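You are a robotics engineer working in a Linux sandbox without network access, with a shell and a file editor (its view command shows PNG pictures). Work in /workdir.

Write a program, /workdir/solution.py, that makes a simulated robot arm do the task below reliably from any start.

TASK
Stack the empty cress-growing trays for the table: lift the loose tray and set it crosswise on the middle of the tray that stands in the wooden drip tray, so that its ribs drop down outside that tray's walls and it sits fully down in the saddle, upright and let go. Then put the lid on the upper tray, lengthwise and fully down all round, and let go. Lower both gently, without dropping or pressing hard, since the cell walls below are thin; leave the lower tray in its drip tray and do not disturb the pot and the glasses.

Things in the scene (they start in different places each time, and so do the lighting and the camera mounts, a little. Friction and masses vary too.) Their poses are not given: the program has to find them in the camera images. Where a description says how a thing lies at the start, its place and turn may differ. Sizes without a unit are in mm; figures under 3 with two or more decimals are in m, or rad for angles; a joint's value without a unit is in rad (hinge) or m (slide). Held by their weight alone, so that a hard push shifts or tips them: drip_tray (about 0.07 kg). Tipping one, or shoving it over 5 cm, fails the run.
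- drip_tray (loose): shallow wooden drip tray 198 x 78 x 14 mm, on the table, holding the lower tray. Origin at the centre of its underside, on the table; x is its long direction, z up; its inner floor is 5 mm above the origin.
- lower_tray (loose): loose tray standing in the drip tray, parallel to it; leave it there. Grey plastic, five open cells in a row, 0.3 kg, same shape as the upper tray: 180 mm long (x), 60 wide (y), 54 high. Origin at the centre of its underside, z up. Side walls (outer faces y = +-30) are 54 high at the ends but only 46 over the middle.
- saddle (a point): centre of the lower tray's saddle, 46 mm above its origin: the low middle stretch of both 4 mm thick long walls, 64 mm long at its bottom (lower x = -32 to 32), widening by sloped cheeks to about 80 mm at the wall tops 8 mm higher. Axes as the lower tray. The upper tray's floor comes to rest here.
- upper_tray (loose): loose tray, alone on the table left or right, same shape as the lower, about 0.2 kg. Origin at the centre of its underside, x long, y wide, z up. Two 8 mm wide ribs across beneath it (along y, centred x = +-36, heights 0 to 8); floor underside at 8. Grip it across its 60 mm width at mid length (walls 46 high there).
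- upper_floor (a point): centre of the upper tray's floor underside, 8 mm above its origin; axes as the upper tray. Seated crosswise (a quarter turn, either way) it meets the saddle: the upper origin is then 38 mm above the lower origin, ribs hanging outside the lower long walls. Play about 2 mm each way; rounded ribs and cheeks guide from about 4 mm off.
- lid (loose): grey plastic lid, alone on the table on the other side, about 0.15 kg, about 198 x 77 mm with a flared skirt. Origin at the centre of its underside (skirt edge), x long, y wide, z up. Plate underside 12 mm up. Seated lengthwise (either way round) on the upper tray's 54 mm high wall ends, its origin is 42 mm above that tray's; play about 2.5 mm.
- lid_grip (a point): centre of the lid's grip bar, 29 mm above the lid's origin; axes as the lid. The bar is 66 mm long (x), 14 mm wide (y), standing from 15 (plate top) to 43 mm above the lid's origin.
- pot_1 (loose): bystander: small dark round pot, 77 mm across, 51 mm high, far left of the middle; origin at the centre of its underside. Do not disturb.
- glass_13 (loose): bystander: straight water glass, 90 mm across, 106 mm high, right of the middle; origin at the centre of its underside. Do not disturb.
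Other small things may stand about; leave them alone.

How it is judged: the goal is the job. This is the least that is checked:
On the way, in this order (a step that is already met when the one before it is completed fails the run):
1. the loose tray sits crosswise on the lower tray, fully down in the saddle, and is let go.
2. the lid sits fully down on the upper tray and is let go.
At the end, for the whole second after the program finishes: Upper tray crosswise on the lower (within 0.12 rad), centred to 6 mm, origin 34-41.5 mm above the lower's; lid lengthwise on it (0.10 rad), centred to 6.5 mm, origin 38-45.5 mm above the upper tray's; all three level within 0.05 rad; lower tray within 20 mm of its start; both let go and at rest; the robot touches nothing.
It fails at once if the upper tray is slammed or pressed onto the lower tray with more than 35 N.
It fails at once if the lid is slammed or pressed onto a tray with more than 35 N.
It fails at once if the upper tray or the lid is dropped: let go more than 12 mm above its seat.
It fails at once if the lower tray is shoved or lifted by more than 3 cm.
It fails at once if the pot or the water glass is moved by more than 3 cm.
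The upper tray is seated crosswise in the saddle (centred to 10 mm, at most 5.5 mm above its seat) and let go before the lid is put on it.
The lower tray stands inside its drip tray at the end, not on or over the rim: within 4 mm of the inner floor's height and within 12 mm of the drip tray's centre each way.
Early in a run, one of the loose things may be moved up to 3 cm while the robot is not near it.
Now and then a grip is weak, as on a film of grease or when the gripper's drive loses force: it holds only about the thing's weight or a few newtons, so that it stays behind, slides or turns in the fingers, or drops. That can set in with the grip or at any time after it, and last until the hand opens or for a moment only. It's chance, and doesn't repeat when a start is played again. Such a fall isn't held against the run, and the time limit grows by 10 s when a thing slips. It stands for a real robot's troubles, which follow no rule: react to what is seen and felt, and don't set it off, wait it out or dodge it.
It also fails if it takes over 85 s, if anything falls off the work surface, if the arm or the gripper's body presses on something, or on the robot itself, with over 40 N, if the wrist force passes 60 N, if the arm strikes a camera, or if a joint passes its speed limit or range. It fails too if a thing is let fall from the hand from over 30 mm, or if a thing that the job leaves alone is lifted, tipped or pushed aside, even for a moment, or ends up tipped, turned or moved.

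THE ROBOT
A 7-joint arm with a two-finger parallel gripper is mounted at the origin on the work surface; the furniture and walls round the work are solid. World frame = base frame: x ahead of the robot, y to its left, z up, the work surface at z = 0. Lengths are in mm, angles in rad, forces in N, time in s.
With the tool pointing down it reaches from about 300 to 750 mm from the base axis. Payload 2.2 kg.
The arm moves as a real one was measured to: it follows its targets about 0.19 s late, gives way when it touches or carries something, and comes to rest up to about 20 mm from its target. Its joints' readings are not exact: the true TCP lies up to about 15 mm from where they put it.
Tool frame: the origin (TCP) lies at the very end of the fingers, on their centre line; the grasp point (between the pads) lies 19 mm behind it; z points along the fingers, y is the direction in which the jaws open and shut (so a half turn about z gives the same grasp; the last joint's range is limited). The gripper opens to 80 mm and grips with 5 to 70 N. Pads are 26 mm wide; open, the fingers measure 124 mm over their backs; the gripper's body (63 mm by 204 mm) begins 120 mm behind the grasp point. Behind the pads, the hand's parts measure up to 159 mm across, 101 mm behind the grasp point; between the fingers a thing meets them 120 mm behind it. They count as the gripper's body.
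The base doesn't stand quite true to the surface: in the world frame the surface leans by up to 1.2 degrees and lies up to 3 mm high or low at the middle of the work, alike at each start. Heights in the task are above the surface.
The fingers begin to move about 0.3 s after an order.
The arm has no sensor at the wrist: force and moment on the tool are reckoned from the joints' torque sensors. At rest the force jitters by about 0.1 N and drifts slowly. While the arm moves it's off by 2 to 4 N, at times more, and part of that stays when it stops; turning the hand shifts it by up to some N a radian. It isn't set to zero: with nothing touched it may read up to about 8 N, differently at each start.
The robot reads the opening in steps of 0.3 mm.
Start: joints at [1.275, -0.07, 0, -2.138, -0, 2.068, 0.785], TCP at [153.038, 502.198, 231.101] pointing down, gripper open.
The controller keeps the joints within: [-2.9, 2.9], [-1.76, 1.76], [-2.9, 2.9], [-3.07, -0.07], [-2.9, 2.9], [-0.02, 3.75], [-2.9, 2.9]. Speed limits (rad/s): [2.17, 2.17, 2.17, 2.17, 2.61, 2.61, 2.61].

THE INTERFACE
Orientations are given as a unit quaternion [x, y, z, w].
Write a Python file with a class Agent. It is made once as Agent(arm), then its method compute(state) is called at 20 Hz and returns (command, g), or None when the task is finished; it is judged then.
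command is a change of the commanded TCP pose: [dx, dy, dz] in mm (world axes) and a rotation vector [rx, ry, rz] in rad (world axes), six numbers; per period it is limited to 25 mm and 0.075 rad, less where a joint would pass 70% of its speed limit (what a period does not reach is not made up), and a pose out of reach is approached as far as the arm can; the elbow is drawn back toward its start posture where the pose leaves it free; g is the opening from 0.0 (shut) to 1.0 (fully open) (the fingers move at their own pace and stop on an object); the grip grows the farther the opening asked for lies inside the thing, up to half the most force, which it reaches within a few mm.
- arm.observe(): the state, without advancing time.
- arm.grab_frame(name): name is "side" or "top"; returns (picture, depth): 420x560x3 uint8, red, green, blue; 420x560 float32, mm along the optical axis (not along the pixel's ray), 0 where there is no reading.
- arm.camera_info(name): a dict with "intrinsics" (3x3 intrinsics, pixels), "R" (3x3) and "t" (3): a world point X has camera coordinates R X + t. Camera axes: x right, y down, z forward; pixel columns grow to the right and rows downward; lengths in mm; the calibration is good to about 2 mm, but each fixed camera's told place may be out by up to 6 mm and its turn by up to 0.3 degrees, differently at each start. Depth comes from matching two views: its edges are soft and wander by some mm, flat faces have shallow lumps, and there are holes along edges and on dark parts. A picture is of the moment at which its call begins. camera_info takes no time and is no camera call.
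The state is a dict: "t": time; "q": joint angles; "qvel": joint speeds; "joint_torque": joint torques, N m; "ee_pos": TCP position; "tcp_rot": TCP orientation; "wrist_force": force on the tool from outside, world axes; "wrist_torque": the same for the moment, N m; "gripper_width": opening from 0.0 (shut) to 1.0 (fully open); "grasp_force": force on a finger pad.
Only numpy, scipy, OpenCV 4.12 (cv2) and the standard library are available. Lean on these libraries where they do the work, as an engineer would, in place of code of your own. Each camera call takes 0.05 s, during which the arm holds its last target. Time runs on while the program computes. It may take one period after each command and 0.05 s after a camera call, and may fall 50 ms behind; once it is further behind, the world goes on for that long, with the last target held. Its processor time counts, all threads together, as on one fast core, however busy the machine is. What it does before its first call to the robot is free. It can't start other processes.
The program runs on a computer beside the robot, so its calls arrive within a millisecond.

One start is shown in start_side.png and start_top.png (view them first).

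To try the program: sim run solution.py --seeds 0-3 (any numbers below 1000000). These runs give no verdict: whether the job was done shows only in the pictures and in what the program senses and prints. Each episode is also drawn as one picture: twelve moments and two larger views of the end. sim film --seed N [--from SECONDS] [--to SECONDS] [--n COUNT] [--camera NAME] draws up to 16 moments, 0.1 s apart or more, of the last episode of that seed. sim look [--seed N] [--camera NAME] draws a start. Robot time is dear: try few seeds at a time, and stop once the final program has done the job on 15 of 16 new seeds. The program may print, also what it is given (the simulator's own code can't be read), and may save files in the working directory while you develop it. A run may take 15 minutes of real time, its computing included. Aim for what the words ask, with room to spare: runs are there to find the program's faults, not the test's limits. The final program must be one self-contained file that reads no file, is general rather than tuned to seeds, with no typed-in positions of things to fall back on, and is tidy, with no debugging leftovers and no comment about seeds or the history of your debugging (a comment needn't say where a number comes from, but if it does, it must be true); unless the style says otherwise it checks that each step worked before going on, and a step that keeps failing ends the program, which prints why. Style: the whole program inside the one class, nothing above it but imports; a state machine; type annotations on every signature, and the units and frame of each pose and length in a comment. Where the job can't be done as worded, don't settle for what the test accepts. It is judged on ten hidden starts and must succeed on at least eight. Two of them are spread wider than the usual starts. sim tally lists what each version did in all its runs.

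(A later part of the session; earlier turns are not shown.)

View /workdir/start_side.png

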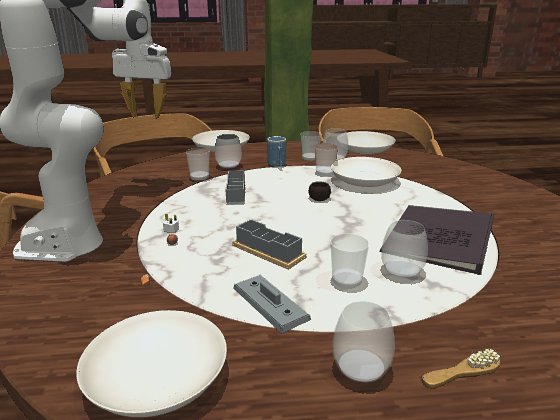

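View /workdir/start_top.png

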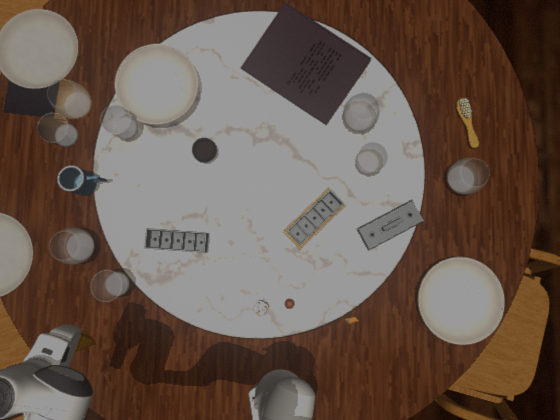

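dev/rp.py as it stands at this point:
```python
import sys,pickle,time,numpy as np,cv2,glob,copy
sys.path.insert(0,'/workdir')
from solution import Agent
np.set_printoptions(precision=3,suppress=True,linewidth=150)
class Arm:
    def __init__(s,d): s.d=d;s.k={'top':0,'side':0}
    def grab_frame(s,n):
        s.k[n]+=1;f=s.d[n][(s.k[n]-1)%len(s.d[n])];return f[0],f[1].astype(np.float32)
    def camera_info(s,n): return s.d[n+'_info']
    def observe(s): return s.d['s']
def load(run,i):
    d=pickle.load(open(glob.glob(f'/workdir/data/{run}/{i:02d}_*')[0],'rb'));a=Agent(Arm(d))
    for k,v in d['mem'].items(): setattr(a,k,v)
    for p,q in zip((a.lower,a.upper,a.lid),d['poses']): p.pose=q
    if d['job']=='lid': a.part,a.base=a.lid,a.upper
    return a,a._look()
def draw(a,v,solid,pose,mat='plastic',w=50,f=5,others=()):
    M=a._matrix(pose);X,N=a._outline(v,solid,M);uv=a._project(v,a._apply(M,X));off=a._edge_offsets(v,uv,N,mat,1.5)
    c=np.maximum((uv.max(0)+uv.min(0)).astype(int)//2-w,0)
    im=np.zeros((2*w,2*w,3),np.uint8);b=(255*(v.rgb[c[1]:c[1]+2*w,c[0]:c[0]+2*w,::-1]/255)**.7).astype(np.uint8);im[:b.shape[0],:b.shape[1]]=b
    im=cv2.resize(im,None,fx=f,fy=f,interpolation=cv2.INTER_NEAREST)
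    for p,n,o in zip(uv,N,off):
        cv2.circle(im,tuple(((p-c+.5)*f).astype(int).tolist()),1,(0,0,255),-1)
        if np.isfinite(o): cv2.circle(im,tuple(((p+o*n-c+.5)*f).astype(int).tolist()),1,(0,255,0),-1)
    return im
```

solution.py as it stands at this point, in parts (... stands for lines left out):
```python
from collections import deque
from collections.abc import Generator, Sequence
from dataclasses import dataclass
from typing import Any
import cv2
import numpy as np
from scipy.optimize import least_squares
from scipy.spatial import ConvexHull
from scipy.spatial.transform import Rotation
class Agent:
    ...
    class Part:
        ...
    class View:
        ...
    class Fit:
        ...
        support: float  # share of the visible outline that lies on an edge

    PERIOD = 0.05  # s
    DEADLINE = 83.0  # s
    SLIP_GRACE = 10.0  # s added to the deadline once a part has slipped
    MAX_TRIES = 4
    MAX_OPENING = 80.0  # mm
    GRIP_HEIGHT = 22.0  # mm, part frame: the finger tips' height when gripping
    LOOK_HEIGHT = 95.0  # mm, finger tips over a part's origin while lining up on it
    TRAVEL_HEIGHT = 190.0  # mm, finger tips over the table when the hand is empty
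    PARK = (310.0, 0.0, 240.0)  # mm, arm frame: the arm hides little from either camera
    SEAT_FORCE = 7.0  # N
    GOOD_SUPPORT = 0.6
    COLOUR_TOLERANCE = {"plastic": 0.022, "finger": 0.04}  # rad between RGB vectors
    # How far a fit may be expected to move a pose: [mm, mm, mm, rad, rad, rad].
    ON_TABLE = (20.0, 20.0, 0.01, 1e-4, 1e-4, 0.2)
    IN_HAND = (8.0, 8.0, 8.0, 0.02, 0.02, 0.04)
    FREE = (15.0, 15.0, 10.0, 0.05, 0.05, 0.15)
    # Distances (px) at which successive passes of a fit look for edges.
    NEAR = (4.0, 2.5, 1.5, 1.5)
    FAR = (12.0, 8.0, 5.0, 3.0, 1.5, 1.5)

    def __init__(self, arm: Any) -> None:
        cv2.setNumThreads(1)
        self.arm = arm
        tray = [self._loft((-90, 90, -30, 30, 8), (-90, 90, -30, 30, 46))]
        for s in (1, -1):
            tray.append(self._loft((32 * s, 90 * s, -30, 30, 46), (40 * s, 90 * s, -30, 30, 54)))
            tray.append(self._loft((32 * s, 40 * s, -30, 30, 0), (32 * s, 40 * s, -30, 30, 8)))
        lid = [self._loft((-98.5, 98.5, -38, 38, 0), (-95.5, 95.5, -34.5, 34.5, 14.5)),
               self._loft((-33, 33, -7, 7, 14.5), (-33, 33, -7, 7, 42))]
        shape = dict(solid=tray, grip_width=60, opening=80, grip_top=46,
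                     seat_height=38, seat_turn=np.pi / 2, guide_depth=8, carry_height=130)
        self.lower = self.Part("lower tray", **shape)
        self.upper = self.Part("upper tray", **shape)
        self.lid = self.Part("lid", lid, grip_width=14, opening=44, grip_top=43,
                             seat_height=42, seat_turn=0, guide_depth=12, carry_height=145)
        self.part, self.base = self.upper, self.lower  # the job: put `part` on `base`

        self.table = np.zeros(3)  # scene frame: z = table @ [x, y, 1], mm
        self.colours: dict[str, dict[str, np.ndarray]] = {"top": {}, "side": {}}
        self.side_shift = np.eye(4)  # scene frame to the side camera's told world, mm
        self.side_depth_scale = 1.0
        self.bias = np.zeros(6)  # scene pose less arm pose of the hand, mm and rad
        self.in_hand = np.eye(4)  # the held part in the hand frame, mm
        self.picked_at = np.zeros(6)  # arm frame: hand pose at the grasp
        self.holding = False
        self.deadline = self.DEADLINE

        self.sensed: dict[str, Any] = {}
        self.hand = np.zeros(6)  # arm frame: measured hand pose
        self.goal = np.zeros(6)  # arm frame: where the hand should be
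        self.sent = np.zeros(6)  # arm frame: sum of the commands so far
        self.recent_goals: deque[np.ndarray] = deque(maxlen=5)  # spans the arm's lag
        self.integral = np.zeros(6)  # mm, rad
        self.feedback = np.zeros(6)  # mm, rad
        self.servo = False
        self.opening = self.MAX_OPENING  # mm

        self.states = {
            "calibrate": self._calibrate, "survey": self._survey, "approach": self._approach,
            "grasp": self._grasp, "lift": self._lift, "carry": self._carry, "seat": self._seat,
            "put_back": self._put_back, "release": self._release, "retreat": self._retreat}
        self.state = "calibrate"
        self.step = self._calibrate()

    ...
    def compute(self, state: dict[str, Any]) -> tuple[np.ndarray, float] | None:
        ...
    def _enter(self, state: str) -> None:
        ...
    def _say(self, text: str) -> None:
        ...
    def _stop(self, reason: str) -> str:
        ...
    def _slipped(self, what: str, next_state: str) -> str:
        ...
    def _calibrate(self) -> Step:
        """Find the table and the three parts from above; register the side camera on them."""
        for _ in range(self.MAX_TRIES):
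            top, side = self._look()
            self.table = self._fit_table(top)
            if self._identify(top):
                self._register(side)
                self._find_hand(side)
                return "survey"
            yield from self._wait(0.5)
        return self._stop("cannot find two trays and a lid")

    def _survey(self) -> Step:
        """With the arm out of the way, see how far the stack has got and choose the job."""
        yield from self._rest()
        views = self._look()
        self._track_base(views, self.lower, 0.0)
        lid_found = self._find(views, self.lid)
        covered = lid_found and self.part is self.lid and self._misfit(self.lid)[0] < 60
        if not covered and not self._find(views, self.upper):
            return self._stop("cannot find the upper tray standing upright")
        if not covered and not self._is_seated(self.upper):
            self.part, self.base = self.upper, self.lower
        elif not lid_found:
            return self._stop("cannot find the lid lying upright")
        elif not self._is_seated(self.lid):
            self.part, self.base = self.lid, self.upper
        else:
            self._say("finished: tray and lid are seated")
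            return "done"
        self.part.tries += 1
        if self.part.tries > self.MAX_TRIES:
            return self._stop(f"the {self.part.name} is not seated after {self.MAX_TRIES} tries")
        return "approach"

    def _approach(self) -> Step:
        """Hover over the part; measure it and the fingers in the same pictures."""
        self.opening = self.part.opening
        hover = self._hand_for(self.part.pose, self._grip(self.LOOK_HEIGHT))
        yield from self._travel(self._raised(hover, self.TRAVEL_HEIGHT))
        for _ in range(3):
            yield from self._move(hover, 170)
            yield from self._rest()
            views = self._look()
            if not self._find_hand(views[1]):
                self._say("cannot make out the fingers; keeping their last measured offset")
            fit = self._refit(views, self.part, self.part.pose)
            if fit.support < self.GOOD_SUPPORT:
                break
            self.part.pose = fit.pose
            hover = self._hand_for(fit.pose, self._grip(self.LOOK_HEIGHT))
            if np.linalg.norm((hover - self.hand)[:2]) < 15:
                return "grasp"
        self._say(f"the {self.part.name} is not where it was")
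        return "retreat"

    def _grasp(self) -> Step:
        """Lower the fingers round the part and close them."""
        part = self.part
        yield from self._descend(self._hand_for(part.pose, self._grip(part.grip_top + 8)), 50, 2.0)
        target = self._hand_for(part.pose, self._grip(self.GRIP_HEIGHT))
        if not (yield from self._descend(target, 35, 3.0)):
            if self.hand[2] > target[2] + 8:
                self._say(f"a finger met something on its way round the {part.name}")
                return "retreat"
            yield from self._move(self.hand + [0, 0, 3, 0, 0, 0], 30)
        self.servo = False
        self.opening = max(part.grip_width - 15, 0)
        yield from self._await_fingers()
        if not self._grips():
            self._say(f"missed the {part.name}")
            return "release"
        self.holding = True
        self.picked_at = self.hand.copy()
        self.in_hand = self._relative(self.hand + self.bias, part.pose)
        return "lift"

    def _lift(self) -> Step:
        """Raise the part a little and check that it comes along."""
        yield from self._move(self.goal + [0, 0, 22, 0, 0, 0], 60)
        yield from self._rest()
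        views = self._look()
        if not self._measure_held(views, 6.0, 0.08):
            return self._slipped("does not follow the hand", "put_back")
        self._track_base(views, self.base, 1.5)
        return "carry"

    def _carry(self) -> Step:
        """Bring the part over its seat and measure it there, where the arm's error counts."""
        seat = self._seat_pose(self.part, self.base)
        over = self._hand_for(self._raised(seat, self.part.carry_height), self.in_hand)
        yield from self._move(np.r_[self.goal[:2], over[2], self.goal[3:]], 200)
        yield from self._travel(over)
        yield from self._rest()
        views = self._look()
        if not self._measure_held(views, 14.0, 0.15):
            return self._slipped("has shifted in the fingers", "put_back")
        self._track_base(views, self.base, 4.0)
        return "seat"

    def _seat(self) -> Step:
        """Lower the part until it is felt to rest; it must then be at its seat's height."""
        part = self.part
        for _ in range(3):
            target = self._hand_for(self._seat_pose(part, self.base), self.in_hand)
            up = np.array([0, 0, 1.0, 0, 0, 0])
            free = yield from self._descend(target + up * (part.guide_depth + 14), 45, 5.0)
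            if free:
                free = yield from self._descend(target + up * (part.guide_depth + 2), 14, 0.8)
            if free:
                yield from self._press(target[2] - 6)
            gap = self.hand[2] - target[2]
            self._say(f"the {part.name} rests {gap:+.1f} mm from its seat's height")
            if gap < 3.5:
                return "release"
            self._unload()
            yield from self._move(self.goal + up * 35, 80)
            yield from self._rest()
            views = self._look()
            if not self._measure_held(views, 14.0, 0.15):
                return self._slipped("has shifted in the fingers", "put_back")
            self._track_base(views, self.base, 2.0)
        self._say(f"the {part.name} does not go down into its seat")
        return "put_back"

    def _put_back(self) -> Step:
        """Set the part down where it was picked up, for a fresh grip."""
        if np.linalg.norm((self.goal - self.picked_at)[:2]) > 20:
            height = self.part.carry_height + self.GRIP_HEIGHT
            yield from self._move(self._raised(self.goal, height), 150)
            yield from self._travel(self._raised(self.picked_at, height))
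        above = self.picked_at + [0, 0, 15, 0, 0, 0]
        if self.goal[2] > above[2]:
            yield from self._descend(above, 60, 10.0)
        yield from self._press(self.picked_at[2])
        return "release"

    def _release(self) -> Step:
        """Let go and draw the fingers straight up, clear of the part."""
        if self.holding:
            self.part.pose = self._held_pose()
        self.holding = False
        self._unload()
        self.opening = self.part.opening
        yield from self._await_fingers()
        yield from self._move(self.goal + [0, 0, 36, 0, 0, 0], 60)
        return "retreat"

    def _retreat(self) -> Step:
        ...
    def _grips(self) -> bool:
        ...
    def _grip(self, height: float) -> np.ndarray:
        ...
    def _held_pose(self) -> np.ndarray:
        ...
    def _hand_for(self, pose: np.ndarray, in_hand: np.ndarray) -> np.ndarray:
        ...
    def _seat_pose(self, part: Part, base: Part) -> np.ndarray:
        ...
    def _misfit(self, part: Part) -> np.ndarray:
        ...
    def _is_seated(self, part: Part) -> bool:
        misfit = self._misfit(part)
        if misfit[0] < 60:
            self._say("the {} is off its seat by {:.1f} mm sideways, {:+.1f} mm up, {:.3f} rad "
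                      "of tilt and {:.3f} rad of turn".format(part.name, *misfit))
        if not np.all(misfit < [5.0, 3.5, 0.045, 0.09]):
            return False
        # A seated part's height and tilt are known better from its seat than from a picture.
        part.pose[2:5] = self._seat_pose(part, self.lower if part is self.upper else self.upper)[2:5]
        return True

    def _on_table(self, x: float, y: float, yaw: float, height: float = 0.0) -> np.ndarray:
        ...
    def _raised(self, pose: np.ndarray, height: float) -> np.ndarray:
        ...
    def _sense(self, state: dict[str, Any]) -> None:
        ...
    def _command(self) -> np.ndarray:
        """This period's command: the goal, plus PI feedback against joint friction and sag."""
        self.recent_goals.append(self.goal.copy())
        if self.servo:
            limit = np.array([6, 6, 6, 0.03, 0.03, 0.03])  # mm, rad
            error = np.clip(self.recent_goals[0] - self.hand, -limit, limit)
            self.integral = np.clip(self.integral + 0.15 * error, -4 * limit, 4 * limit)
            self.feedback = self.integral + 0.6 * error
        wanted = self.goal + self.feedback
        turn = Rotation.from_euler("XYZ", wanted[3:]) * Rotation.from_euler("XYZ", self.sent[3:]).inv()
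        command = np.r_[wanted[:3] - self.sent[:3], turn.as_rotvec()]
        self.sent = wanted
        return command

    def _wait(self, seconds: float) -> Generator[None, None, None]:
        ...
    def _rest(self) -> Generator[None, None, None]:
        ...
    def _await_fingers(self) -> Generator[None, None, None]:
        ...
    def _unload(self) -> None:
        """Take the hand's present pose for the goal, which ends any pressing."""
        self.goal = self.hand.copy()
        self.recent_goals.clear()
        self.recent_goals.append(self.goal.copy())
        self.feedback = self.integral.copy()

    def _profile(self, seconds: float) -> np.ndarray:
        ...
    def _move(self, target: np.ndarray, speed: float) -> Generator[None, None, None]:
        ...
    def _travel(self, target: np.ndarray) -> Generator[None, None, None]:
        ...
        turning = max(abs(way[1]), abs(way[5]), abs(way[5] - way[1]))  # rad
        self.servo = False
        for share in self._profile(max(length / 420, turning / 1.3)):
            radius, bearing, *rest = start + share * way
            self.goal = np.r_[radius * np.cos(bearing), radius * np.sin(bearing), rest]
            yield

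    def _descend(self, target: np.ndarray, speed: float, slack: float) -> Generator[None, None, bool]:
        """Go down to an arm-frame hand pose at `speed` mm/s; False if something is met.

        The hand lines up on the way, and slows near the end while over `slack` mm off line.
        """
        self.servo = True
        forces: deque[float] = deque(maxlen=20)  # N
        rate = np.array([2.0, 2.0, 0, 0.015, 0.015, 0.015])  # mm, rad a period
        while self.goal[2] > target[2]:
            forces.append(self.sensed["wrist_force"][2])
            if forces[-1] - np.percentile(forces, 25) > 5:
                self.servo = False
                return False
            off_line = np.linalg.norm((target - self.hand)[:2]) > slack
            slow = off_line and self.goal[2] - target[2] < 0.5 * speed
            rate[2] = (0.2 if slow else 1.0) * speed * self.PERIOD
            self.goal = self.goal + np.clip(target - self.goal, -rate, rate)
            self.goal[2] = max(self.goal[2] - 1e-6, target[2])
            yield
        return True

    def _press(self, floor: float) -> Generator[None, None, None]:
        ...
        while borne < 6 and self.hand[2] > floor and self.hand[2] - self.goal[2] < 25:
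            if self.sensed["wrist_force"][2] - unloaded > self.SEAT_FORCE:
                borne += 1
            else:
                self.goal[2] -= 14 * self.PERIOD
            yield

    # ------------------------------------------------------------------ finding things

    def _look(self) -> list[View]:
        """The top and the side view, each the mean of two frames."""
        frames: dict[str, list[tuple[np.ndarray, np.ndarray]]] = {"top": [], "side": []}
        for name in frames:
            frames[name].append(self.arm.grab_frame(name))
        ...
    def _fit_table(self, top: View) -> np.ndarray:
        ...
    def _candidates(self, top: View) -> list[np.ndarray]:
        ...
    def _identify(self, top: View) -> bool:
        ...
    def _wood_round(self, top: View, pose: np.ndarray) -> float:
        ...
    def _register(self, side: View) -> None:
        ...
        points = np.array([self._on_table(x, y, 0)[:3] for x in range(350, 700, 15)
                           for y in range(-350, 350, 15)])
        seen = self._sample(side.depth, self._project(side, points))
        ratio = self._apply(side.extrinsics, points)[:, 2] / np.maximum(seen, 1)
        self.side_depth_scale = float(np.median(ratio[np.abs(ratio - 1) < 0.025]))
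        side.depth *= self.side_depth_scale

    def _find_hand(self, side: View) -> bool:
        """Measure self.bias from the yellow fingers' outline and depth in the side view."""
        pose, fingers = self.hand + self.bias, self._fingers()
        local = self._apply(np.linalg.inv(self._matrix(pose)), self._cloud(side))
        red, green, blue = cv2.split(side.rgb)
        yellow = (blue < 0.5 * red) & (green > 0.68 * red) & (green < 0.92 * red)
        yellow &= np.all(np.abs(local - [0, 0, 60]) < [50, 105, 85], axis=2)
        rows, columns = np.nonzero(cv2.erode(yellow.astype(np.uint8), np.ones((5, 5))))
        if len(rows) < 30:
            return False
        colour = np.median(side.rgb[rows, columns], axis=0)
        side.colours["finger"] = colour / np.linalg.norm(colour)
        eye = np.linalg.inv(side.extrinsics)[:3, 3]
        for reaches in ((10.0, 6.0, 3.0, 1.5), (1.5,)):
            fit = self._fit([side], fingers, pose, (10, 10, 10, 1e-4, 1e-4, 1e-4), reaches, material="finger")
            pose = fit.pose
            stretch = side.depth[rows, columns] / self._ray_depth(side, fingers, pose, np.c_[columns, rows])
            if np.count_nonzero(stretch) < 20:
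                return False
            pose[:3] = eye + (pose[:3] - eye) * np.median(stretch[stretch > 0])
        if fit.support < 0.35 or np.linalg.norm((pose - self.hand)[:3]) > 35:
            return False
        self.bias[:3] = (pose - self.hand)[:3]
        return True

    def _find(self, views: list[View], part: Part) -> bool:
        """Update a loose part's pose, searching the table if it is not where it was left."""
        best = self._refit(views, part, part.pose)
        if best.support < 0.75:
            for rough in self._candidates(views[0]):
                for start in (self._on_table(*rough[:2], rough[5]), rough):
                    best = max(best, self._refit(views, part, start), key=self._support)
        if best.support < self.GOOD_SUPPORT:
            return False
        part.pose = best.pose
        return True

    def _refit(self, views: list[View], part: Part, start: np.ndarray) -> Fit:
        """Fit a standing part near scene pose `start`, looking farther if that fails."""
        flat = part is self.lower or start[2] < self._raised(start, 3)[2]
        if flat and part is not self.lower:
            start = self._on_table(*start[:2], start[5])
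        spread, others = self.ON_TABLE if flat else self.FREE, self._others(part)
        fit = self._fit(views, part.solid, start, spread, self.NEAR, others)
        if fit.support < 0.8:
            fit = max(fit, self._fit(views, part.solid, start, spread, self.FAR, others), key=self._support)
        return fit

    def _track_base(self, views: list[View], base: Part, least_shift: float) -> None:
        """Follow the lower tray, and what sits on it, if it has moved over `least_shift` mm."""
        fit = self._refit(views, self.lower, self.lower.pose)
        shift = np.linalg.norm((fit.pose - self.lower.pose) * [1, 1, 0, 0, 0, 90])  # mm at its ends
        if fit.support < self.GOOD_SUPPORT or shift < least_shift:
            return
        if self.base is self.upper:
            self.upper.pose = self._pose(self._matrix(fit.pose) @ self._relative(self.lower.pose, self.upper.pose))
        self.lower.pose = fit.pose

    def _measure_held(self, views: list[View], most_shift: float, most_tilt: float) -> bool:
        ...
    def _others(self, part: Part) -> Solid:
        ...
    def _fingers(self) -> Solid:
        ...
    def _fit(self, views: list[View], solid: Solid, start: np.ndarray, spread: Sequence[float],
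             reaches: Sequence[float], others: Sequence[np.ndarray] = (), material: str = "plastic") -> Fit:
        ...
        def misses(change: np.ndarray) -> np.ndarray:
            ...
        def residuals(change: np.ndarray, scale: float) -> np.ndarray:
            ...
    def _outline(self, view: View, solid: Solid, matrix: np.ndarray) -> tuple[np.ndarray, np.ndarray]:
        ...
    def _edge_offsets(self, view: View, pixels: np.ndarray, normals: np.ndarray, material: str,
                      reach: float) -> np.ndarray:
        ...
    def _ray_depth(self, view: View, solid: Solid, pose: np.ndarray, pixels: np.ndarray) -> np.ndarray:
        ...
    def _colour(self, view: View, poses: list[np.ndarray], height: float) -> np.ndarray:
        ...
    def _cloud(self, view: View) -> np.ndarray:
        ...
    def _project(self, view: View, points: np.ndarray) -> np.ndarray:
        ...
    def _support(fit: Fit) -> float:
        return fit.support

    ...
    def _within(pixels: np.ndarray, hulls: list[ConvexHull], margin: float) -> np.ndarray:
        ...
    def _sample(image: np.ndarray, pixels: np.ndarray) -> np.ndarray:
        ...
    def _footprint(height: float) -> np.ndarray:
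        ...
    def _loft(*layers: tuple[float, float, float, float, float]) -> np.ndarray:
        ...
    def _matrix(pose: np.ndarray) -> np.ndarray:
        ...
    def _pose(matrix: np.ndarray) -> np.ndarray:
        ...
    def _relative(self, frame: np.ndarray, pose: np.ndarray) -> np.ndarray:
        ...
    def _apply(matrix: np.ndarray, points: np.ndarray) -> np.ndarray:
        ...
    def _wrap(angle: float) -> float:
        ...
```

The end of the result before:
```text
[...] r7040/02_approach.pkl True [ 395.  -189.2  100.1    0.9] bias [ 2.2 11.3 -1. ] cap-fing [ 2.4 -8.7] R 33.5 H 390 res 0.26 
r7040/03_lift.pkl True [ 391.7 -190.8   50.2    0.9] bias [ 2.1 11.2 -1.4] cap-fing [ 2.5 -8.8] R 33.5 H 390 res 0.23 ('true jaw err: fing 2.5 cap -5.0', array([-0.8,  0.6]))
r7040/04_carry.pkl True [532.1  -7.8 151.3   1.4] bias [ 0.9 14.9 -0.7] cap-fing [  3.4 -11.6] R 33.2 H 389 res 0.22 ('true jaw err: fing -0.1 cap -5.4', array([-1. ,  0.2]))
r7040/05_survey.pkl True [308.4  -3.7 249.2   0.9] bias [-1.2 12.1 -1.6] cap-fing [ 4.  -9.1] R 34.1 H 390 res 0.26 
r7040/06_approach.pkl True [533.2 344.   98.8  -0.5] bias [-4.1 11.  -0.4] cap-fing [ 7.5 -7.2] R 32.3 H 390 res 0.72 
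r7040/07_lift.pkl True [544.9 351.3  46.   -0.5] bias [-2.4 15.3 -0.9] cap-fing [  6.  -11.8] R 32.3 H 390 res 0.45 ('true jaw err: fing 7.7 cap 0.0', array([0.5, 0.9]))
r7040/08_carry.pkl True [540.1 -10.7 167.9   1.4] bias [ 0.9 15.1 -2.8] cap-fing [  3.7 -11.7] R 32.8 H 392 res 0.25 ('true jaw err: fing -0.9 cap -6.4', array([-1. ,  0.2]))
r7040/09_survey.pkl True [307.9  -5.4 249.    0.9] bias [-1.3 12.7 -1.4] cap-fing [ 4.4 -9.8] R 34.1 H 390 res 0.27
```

```bash
cd /workdir; cat > dev/ed.py <<'E'
class Ed:
    def __enter__(s): s.s=open('/workdir/solution.py').read(); return s
    def rep(s,a,b):
        assert s.s.count(a)==1,(s.s.count(a),a)
        s.s=s.s.replace(a,b)
    def between(s,a,b,new):
        i=s.s.index(a);j=s.s.index(b,i);s.s=s.s[:i]+new+s.s[j:]
    def __exit__(s,t,*a):
        if t is None: open('/workdir/solution.py','w').write(s.s)
E
cd dev; python3 - <<'E'
from ed import Ed
with Ed() as e:
    e.rep("GRIP_HEIGHT = 22.0","GRIP_HEIGHT = 24.0")
    e.rep("PARK = (310.0, 0.0, 240.0)","PARK = (310.0, -40.0, 220.0)")
    e.rep("FREE = (15.0, 15.0, 10.0, 0.05, 0.05, 0.15)","FREE = (15.0, 15.0, 10.0, 0.1, 0.1, 0.15)\n    NEAR_SEAT = (8.0, 8.0, 5.0, 0.025, 0.025, 0.08)")
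    e.rep("    SEAT_FORCE = 7.0  # N\n","    CAP_HEIGHT, CAP_RADIUS = 390.0, 33.0  # mm, hand frame: the dark disc on top of the wrist\n    SEAT_FORCE = 7.0  # N\n")
    e.rep("        self.in_hand = np.eye(4)","""        self.cap_rows: list[np.ndarray] = []  # weighted equations for the hand's lean, mm
        self.in_hand = np.eye(4)""")
    e.rep("""                self._find_hand(side)
                return "survey\"""","""                return "retreat\"""")
    e.rep("""        views = self._look()
        self._track_base(views, self.lower, 0.0)""","""        views = self._look()
        self._find_hand(*views)
        self._track_lower(views, 0.0)""")
    e.rep("self._find_hand(views[1])","self._find_hand(*views)")
    e.rep("if np.linalg.norm((hover - self.hand)[:2]) < 15:","if np.linalg.norm((hover - self.hand)[:2]) < 35:")
    e.s=e.s.replace("self._track_base(views, self.base, ","self._track_lower(views, ")
    e.rep("def _track_base(self, views: list[View], base: Part, least_shift","def _track_lower(self, views: list[View], least_shift")
    e.between("        yield from self._descend(self._hand_for(part.pose, self._grip(part.grip_top","            if self.hand[2] > target[2] + 8","""        target = self._hand_for(part.pose, self._grip(self.GRIP_HEIGHT))
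        if np.linalg.norm((target - self.goal)[:2]) > 12:
            yield from self._move(np.r_[target[:2], self.goal[2], target[3:]], 60)
        if not (yield from self._descend(target, 25, part.grip_top - self.GRIP_HEIGHT)):
""")
    e.rep("""        yield from self._move(self.goal + [0, 0, 22, 0, 0, 0], 60)""","""        self._unload()
        yield from self._move(self.goal + [0, 0, 22, 0, 0, 0], 60)""")
    e.between("        for _ in range(3):\n            target = self._hand_for(self._seat_pose","            self._unload()","""        up = np.array([0, 0, 1.0, 0, 0, 0])
        for most_gap in (4.5, 4.5, 7.0):  # mm
            target = self._hand_for(self._seat_pose(part, self.base), self.in_hand)
            if (yield from self._descend(target + up * (part.guide_depth + 6), 11, 0)):
                yield from self._press(target[2] - 7)
            gap = self.hand[2] - target[2]
            self._say(f"the {part.name} rests {gap:+.1f} mm from its seat's height")
            if gap < most_gap:
                return "release"
""")
    e.rep("self.goal + up * 35, 80","self.goal + up * 45, 80")
    e.rep("self._descend(above, 60, 10.0)","self._descend(above, 30, 0)")
    e.rep("[5.0, 3.5, 0.045, 0.09]","[5.0, 3.8, 0.055, 0.09]")
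    e.rep("""            self.integral = np.clip(self.integral + 0.15 * error, -4 * limit, 4 * limit)
            self.feedback = self.integral + 0.6 * error""","""            self.integral = np.clip(self.integral + self.INTEGRAL_GAIN * error, -4 * limit, 4 * limit)
            self.feedback = self.integral + self.PROPORTIONAL_GAIN * error""")
    e.rep("    GOOD_SUPPORT = 0.6\n","""    INTEGRAL_GAIN = np.array([0.15, 0.15, 0.08, 0.15, 0.15, 0.15])  # a period, by pose element
    PROPORTIONAL_GAIN = np.array([0.5, 0.5, 0.1, 0.5, 0.5, 0.5])
    GOOD_SUPPORT = 0.6
""")
    e.rep('''which ends any pressing."""''','''ending any pressing and sideways push."""''')
    e.rep("        self.feedback = self.integral.copy()\n","        self.integral = np.array([0, 0, self.SAG, 0, 0, 0])\n        self.feedback = self.integral.copy()\n")
    e.rep("    SEAT_FORCE = 7.0  # N\n","    SAG = 4.0  # mm by which the arm hangs below its command\n    SEAT_FORCE = 7.0  # N\n")
    e.between("    def _descend(","    # ------------------------------------------------------------------ finding",'''    def _descend(self, target: np.ndarray, creep: float, zone: float) -> Generator[None, None, bool]:
        """Go down to an arm-frame hand pose, lining up on the way; False if something is met.

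        The speed eases off to `creep` mm/s by `zone` mm over the target. The hand never halts,
        since joints that keep moving follow far better than joints that stick.
        """
        self.servo = True
        forces: deque[float] = deque(maxlen=20)  # N
        rate = np.array([1.5, 1.5, 0, 0.015, 0.015, 0.015])  # mm, rad a period
        while self.goal[2] > target[2] + 0.01:
            forces.append(self.sensed["wrist_force"][2])
            if forces[-1] - np.percentile(forces, 25) > 5:
                self.servo = False
                return False
            speed = min(creep + 1.0 * max(self.goal[2] - target[2] - zone, 0), 45)  # mm/s
            rate[2] = min(speed * self.PERIOD, rate[2] + 0.5)
            self.goal = self.goal + np.clip(target - self.goal, -rate, rate)
            yield
        return True

    def _press(self, floor: float) -> Generator[None, None, None]:
        """Creep down until SEAT_FORCE is borne for a moment, or to `floor` (mm, arm frame).

        Feedback ends at the first touch, so that the part's guides can steer the yielding arm.
        """
        unloaded = self.sensed["wrist_force"][2]  # N
        borne = 0
        while borne < 6 and self.hand[2] > floor and self.hand[2] - self.goal[2] < 25:
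            load = self.sensed["wrist_force"][2] - unloaded
            self.servo = self.servo and load < 2
            if load > self.SEAT_FORCE:
                borne += 1
            else:
                self.goal[2] -= (11 if self.servo else 16) * self.PERIOD
            yield
        self.servo = False

''')
    e.rep('''    def _find_hand(self, side: View) -> bool:
        """Measure self.bias from the yellow fingers' outline and depth in the side view."""
        pose, fingers''','''    def _find_hand(self, top: View, side: View) -> bool:
        """Measure self.bias.

        The fingers' outline places the hand well across the side camera's ray, their depth only
        roughly along it. The wrist's cap, seen from above, refines that; the hand's true lean,
        which offsets the cap, turns with the arm's bearing and is fitted over all looks so far.
        """
        pose = self._find_fingers(side)
        if pose is None:
            return False
        cap = self._find_cap(top, pose)
        if cap is not None:
            ray = pose[:3] - np.linalg.inv(side.extrinsics)[:3, 3]
            depth_error = 2.2 * (np.linalg.norm(ray) / 1000) ** 2  # mm
            ray /= np.linalg.norm(ray[:2])
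            axes = np.array([ray[:2], [-ray[1], ray[0]]])  # along and across the ray
            bearing = Rotation.from_euler("z", np.arctan2(pose[1], pose[0])).as_matrix()[:2, :2]
            equations = np.c_[axes @ bearing, axes @ cap]
            self.cap_rows.extend(equations / [[np.hypot(depth_error, 2)], [2]])
            rows = np.array(self.cap_rows)
            lean = np.linalg.lstsq(rows[:, :2], rows[:, 2], rcond=None)[0]
            miss = equations[0, 2] - equations[0, :2] @ lean
            pose[:3] += ray * miss * depth_error ** 2 / (depth_error ** 2 + 2 ** 2)
        self.bias[:3] = (pose - self.hand)[:3]
        return True

    def _find_cap(self, top: View, pose: np.ndarray) -> np.ndarray | None:
        """Where the wrist's cap is seen, less where scene hand pose `pose` puts it (x, y; mm)."""
        expected = self._apply(self._matrix(pose), np.array([0, 0, self.CAP_HEIGHT]))
        depth = self._apply(top.extrinsics, expected)[2]
        nominal = self.CAP_RADIUS * top.intrinsics[0, 0] / depth  # px
        circle = np.r_[self._project(top, expected), nominal]  # px: column, row, radius
        angles = np.linspace(0, 2 * np.pi, 60, endpoint=False)
        spokes = np.c_[np.cos(angles), np.sin(angles), np.ones(60)]
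        lightness = np.log(top.rgb.sum(axis=2) + 10)

        def misses(change: np.ndarray, radii: np.ndarray) -> np.ndarray:
            return spokes @ change - radii

        for reach in (10, 5, 3):  # px
            steps = np.arange(-reach, reach + 0.1, 0.25)
            profiles = self._sample(lightness, circle[:2] + (circle[2] + steps)[:, None] * spokes[:, None, :2])
            radii = steps[3:-3][np.argmax(profiles[:, 6:] - profiles[:, :-6], axis=1)]
            fit = least_squares(misses, np.zeros(3), args=(radii,), loss="cauchy", f_scale=reach / 6)
            circle += fit.x
        if abs(circle[2] / nominal - 1) > 0.1 or np.median(np.abs(fit.fun)) > 1:
            return None
        seen = np.linalg.solve(top.intrinsics, [*circle[:2], 1]) * depth
        return (self._apply(np.linalg.inv(top.extrinsics), seen) - expected)[:2]

    def _find_fingers(self, side: View) -> np.ndarray | None:
        """Scene pose of the hand from the yellow fingers' outline and depth."""
        pose, fingers''')
    e.rep("        if len(rows) < 30:\n            return False","        if len(rows) < 30:\n            return None")
    e.between("            if np.count_nonzero(stretch) < 20","    def _find(self,","""            if np.count_nonzero(stretch) < 20:
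                return None
            # Below the median, because soft depth edges blend with the farther background.
            pose[:3] = eye + (pose[:3] - eye) * np.percentile(stretch[stretch > 0], 35)
        return pose if fit.support > 0.35 and np.linalg.norm((pose - self.hand)[:3]) < 35 else None

""")
    e.between("        spread, others = self.ON_TABLE if flat","        return fit\n","""        others = self._others(part)
        fit = self._fit(views, part.solid, start, self.ON_TABLE if flat else self.NEAR_SEAT, self.NEAR, others)
        if fit.support < 0.8:
            far = self._fit(views, part.solid, start, self.ON_TABLE if flat else self.FREE, self.FAR, others)
            fit = far if far.support > fit.support + 0.05 else fit
""")
E
cd ..; python3 dev/mk.py; cat > dev/d3.py <<'E'
from rp import *
for run,ids in (('r2964',(6,8)),('r7040',(5,6)),('r2964',(6,3)),('r7040',(5,2))):
    rows=[]
    for i in ids:
        a,v=load(run,i);a.cap_rows=rows;a.bias[:]=0;print(run,i,a._find_hand(*v),a.bias[:3],a._find_fingers(v[1])[:3]-a.hand[:3],len(rows))
E
python3 dev/d3.py
```

```text
r2964 6 True [-4.901  6.402  0.42 ] [-4.903  6.399  0.377] 2
r2964 8 True [-8.467  2.877 -0.419] [-8.128  8.714 -2.551] 4
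r7040 5 True [-1.075 11.052 -1.127] [-1.09  11.05  -1.219] 2
r7040 6 True [-4.28  6.58  1.15] [-4.204  8.588  0.432] 4
r2964 6 True [-4.901  6.402  0.42 ] [-4.903  6.399  0.377] 2
r2964 3 True [1.753 7.221 1.94 ] [1.685 6.242 2.534] 4
r7040 5 True [-1.075 11.052 -1.127] [-1.09  11.05  -1.219] 2
r7040 2 True [ 2.276 10.844 -0.664] [ 2.302 10.378 -0.364] 4
```

```bash
cd /workdir; rm -rf data/r2964 data/r7040; sim run dev/wrap.py --seeds 0,1,4,5 2>&1 || sim run dev/wrap.py --seeds 4-7
```

```text
seed 0: ran (47.75 s, 1.4 s of it while the program computed)
  peaks (forces smoothed over 0.04 s; joint_speed as a share of its limit): {'wrist_N': 7.27, 'joint_speed': 0.64}
  printed:
    /workdir/data/r3004/
      5.3 -> approach bias [-2.2 10.3  2.7] part [ 552.02 -259.6     9.54   -0.01    0.      2.04] low [677.2  -62.14   2.57]
      9.6 -> grasp bias [ 2.5 11.4  3.2] part [ 552.11 -259.23    9.36   -0.01    0.      2.04] low [677.2  -62.14   2.57]
       gf 12.82 35.0 57.5
         held 3 True in_hand [  1.878  -0.675 -23.91    0.001  -0.      0.   ] sup 1.00
         held 4 True in_hand [ -2.7     2.73  -20.535   0.003   0.006   0.012] sup 1.00
      17.0 -> seat bias [ 2.5 11.4  3.2] part [669.43 -59.42 140.48  -0.    -0.     1.02] low [677.2  -62.14   2.57]
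     21.8 s  the upper tray rests +1.6 mm from its seat's height
      21.8 -> release bias [ 2.5 11.4  3.2] part [669.43 -59.42 140.48  -0.    -0.     1.02] low [677.2  -62.14   2.57]
     26.1 s  the upper tray is off its seat by 0.4 mm sideways, -0.4 mm up, 0.015 rad of tilt and 0.010 rad of turn
      26.1 -> approach bias [-1.7  9.6  2.5] part [428.58 313.4    2.68  -0.01   0.     2.16] low [677.24 -62.1    2.57]
      29.4 -> grasp bias [-5.1  1.7  6. ] part [428.51 313.37   2.68  -0.01   0.     2.16] low [677.24 -62.1    2.57]
         held 7 True in_hand [  0.99   -1.29  -20.867  -0.001  -0.009   0.004] sup 0.96
         held 8 True in_hand [  9.261   1.528 -22.256   0.007   0.      0.008] sup 0.97
      37.6 -> seat bias [-5.1  1.7  6. ] part [677.5  -51.79 150.25  -0.01   0.01   1.  ] low [677.24 -62.1    2.57]
     42.1 s  the lid rests +0.6 mm from its seat's height
      42.1 -> release bias [-5.1  1.7  6. ] part [677.5  -51.79 150.25  -0.01   0.01   1.  ] low [677.24 -62.1    2.57]
     46.2 s  the lid is off its seat by 0.6 mm sideways, -0.1 mm up, 0.003 rad of tilt and 0.008 rad of turn
     46.2 s  finished: tray and lid are seated
seed 1: ran (47.37 s, 1.72 s of it while the program computed)
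  peaks (forces smoothed over 0.04 s; joint_speed as a share of its limit): {'wrist_N': 7.69, 'joint_speed': 0.65}
  printed:
    /workdir/data/r9407/
      5.3 -> approach bias [-9.9 17.  -3.9] part [486.23 308.81  -5.17  -0.01   0.     0.82] low [541.96 -43.5    0.46]
      8.6 -> grasp bias [-13.1  11.9  -3.5] part [486.42 309.66  -4.97  -0.01   0.     0.83] low [541.96 -43.5    0.46]
       gf 11.79 35.0 57.8
         held 3 True in_hand [ -0.689   2.228 -21.532   0.002  -0.      0.007] sup 0.99
         held 4 True in_hand [  1.815  -6.357 -21.312   0.008  -0.017  -0.004] sup 0.95
      16.5 -> seat bias [-13.1  11.9  -3.5] part [550.2  -41.15 126.38  -0.01   0.04   2.01] low [541.96 -43.5    0.46]
     21.2 s  the upper tray rests +2.2 mm from its seat's height
      21.2 -> release bias [-13.1  11.9  -3.5] part [550.2  -41.15 126.38  -0.01   0.04   2.01] low [541.96 -43.5    0.46]
     25.1 s  the upper tray is off its seat by 1.5 mm sideways, +0.3 mm up, 0.014 rad of tilt and 0.004 rad of turn
      25.1 -> approach bias [-9.4 16.1 -3.4] part [ 542.18 -368.38    1.99   -0.01    0.      0.07] low [541.9  -43.39   0.46]
      29.6 -> grasp bias [-1.6 18.5 -6. ] part [ 542.35 -368.27    1.99   -0.01    0.      0.07] low [541.9  -43.39   0.46]
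         held 7 True in_hand [ -0.992   0.141 -22.226   0.015   0.006   0.003] sup 0.96
         held 8 True in_hand [ -2.127  -6.635 -19.673   0.004   0.018  -0.02 ] sup 0.93
      37.4 -> seat bias [-1.6 18.5 -6. ] part [533.76 -41.17 146.84   0.01   0.05  -1.13] low [541.9  -43.39   0.46]
     41.9 s  the lid rests +1.2 mm from its seat's height
      41.9 -> release bias [-1.6 18.5 -6. ] part [533.76 -41.17 146.84   0.01   0.05  -1.13] low [541.9  -43.39   0.46]
     45.6 s  the lid is off its seat by 1.5 mm sideways, +0.2 mm up, 0.009 rad of tilt and 0.023 rad of turn
     45.6 s  finished: tray and lid are seated
seed 4: ran (61.59 s, 2.24 s of it while the program computed)
  peaks (forces smoothed over 0.04 s; joint_speed as a share of its limit): {'wrist_N': 7.21, 'joint_speed': 0.67}
  printed:
    /workdir/data/r6436/
      5.6 -> approach bias [-8.5 10.6 -5.9] part [427.24 312.41  -6.89  -0.01   0.     0.93] low [701.7   -0.06   2.77]
      8.9 -> grasp bias [-11.5   5.1  -4.9] part [426.57 312.97  -7.04  -0.01   0.     0.93] low [701.7   -0.06   2.77]
       gf 12.07 26.5 57.8
       gf 12.12 15.4 58.7
         held 3 False in_hand [ -0.703   2.455 -42.987   0.005   0.001  -0.002] sup 0.99
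     13.2 s  the upper tray does not follow the hand
      13.2 -> put_back bias [-11.5   5.1  -4.9] part [427.22 312.96  -6.48  -0.01  -0.     0.93] low [701.7   -0.06   2.77]
      15.4 -> release bias [-11.5   5.1  -4.9] part [427.22 312.96  -6.48  -0.01  -0.     0.93] low [701.7   -0.06   2.77]
      20.6 -> approach bias [-8.3 11.1 -6.1] part [426.83 312.99  -6.94  -0.01   0.     0.93] low [701.69  -0.06   2.77]
      23.8 -> grasp bias [-11.3   5.1  -5.4] part [426.23 313.38  -7.04  -0.01   0.     0.93] low [701.69  -0.06   2.77]
       gf 26.98 35.0 57.5
         held 6 True in_hand [  0.062   2.108 -21.587   0.005  -0.      0.003] sup 0.93
         held 7 True in_hand [  7.557   1.424 -24.261   0.005  -0.022   0.006] sup 0.89
      31.7 -> seat bias [-11.3   5.1  -5.4] part [702.9    6.25 122.69   0.    -0.01   1.2 ] low [701.69  -0.06   2.77]
     36.7 s  the upper tray rests -0.4 mm from its seat's height
      36.7 -> release bias [-11.3   5.1  -5.4] part [702.9    6.25 122.69   0.    -0.01   1.2 ] low [701.69  -0.06   2.77]
     41.1 s  the upper tray is off its seat by 0.8 mm sideways, -0.4 mm up, 0.012 rad of tilt and 0.000 rad of turn
      41.1 -> approach bias [-7.7 11.2 -9. ] part [ 556.18 -243.51   -1.08   -0.01    0.      1.66] low [701.7   -0.06   2.77]
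     44.1 s  cannot make out the fingers; keeping their last measured offset
      44.1 -> grasp bias [-7.7 11.2 -9. ] part [ 556.28 -243.41   -1.08   -0.01    0.      1.66] low [701.7   -0.06   2.77]
         held 10 True in_hand [ -6.045   0.678 -19.332   0.001   0.013   0.   ] sup 0.99
         held 11 True in_hand [ -2.98    2.507 -22.066   0.005   0.021  -0.001] sup 1.00
      51.4 -> seat bias [-7.7 11.2 -9. ] part [699.3    8.24 139.24  -0.01   0.01   1.21] low [701.7   -0.06   2.77]
     55.8 s  the lid rests +0.1 mm from its seat's height
      55.8 -> release bias [-7.7 11.2 -9. ] part [699.3    8.24 139.24  -0.01   0.01   1.21] low [701.7   -0.06   2.77]
     60.1 s  the lid is off its seat by 1.0 mm sideways, -0.1 mm up, 0.004 rad of tilt and 0.001 rad of turn
     60.1 s  finished: tray and lid are seated
seed 5: ran (46.49 s, 1.89 s of it while the program computed)
  peaks (forces smoothed over 0.04 s; joint_speed as a share of its limit): {'wrist_N': 7.65, 'joint_speed': 0.54}
  printed:
    /workdir/data/r2036/
      5.4 -> approach bias [-4.4 11.8  1.4] part [ 476.43 -275.39    7.52   -0.01    0.      0.99] low [545.62 109.41   2.87]
      8.4 -> grasp bias [-0.5 15.   1.8] part [ 476.74 -275.6     7.62   -0.01    0.      0.99] low [545.62 109.41   2.87]
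       gf 11.57 35.0 57.8
         held 3 True in_hand [ -2.444  -0.166 -21.09   -0.001   0.009   0.001] sup 0.92
         held 4 True in_hand [ -9.329   4.267 -20.185  -0.006   0.016  -0.002] sup 0.85
      15.9 -> seat bias [-0.5 15.   1.8] part [540.94 107.36 134.41  -0.     0.     1.3 ] low [545.62 109.41   2.87]
     20.4 s  the upper tray rests +1.2 mm from its seat's height
      20.4 -> release bias [-0.5 15.   1.8] part [540.94 107.36 134.41  -0.     0.     1.3 ] low [545.62 109.41   2.87]
     24.5 s  the upper tray is off its seat by 0.5 mm sideways, -0.7 mm up, 0.016 rad of tilt and 0.007 rad of turn
      24.5 -> approach bias [-4.1 11.6  1.4] part [331.73 367.3    0.75  -0.01   0.     0.2 ] low [545.58 109.32   2.87]
      28.1 -> grasp bias [-7.8  0.6  1.7] part [331.5  367.75   0.75  -0.01   0.     0.19] low [545.58 109.32   2.87]
         held 7 True in_hand [ -0.328  -0.139 -21.54   -0.002   0.     -0.005] sup 0.93
         held 8 True in_hand [  8.647   1.955 -22.389   0.     -0.01   -0.002] sup 0.85
      36.3 -> seat bias [-7.8  0.6  1.7] part [544.71 116.78 149.14  -0.01  -0.01   1.29] low [545.58 109.32   2.87]
     40.8 s  the lid rests +0.3 mm from its seat's height
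      40.8 -> release bias [-7.8  0.6  1.7] part [544.71 116.78 149.14  -0.01  -0.01   1.29] low [545.58 109.32   2.87]
     44.7 s  the lid is off its seat by 1.0 mm sideways, +0.7 mm up, 0.005 rad of tilt and 0.006 rad of turn
     44.7 s  finished: tray and lid are seated
seed 0 drawn, picture: /workdir/pics/film_12_0.png
seed 1 drawn, picture: /workdir/pics/film_12_1.png
seed 4 drawn, picture: /workdir/pics/film_12_4.png
seed 5 drawn, picture: /workdir/pics/film_12_5.png
4 run
```

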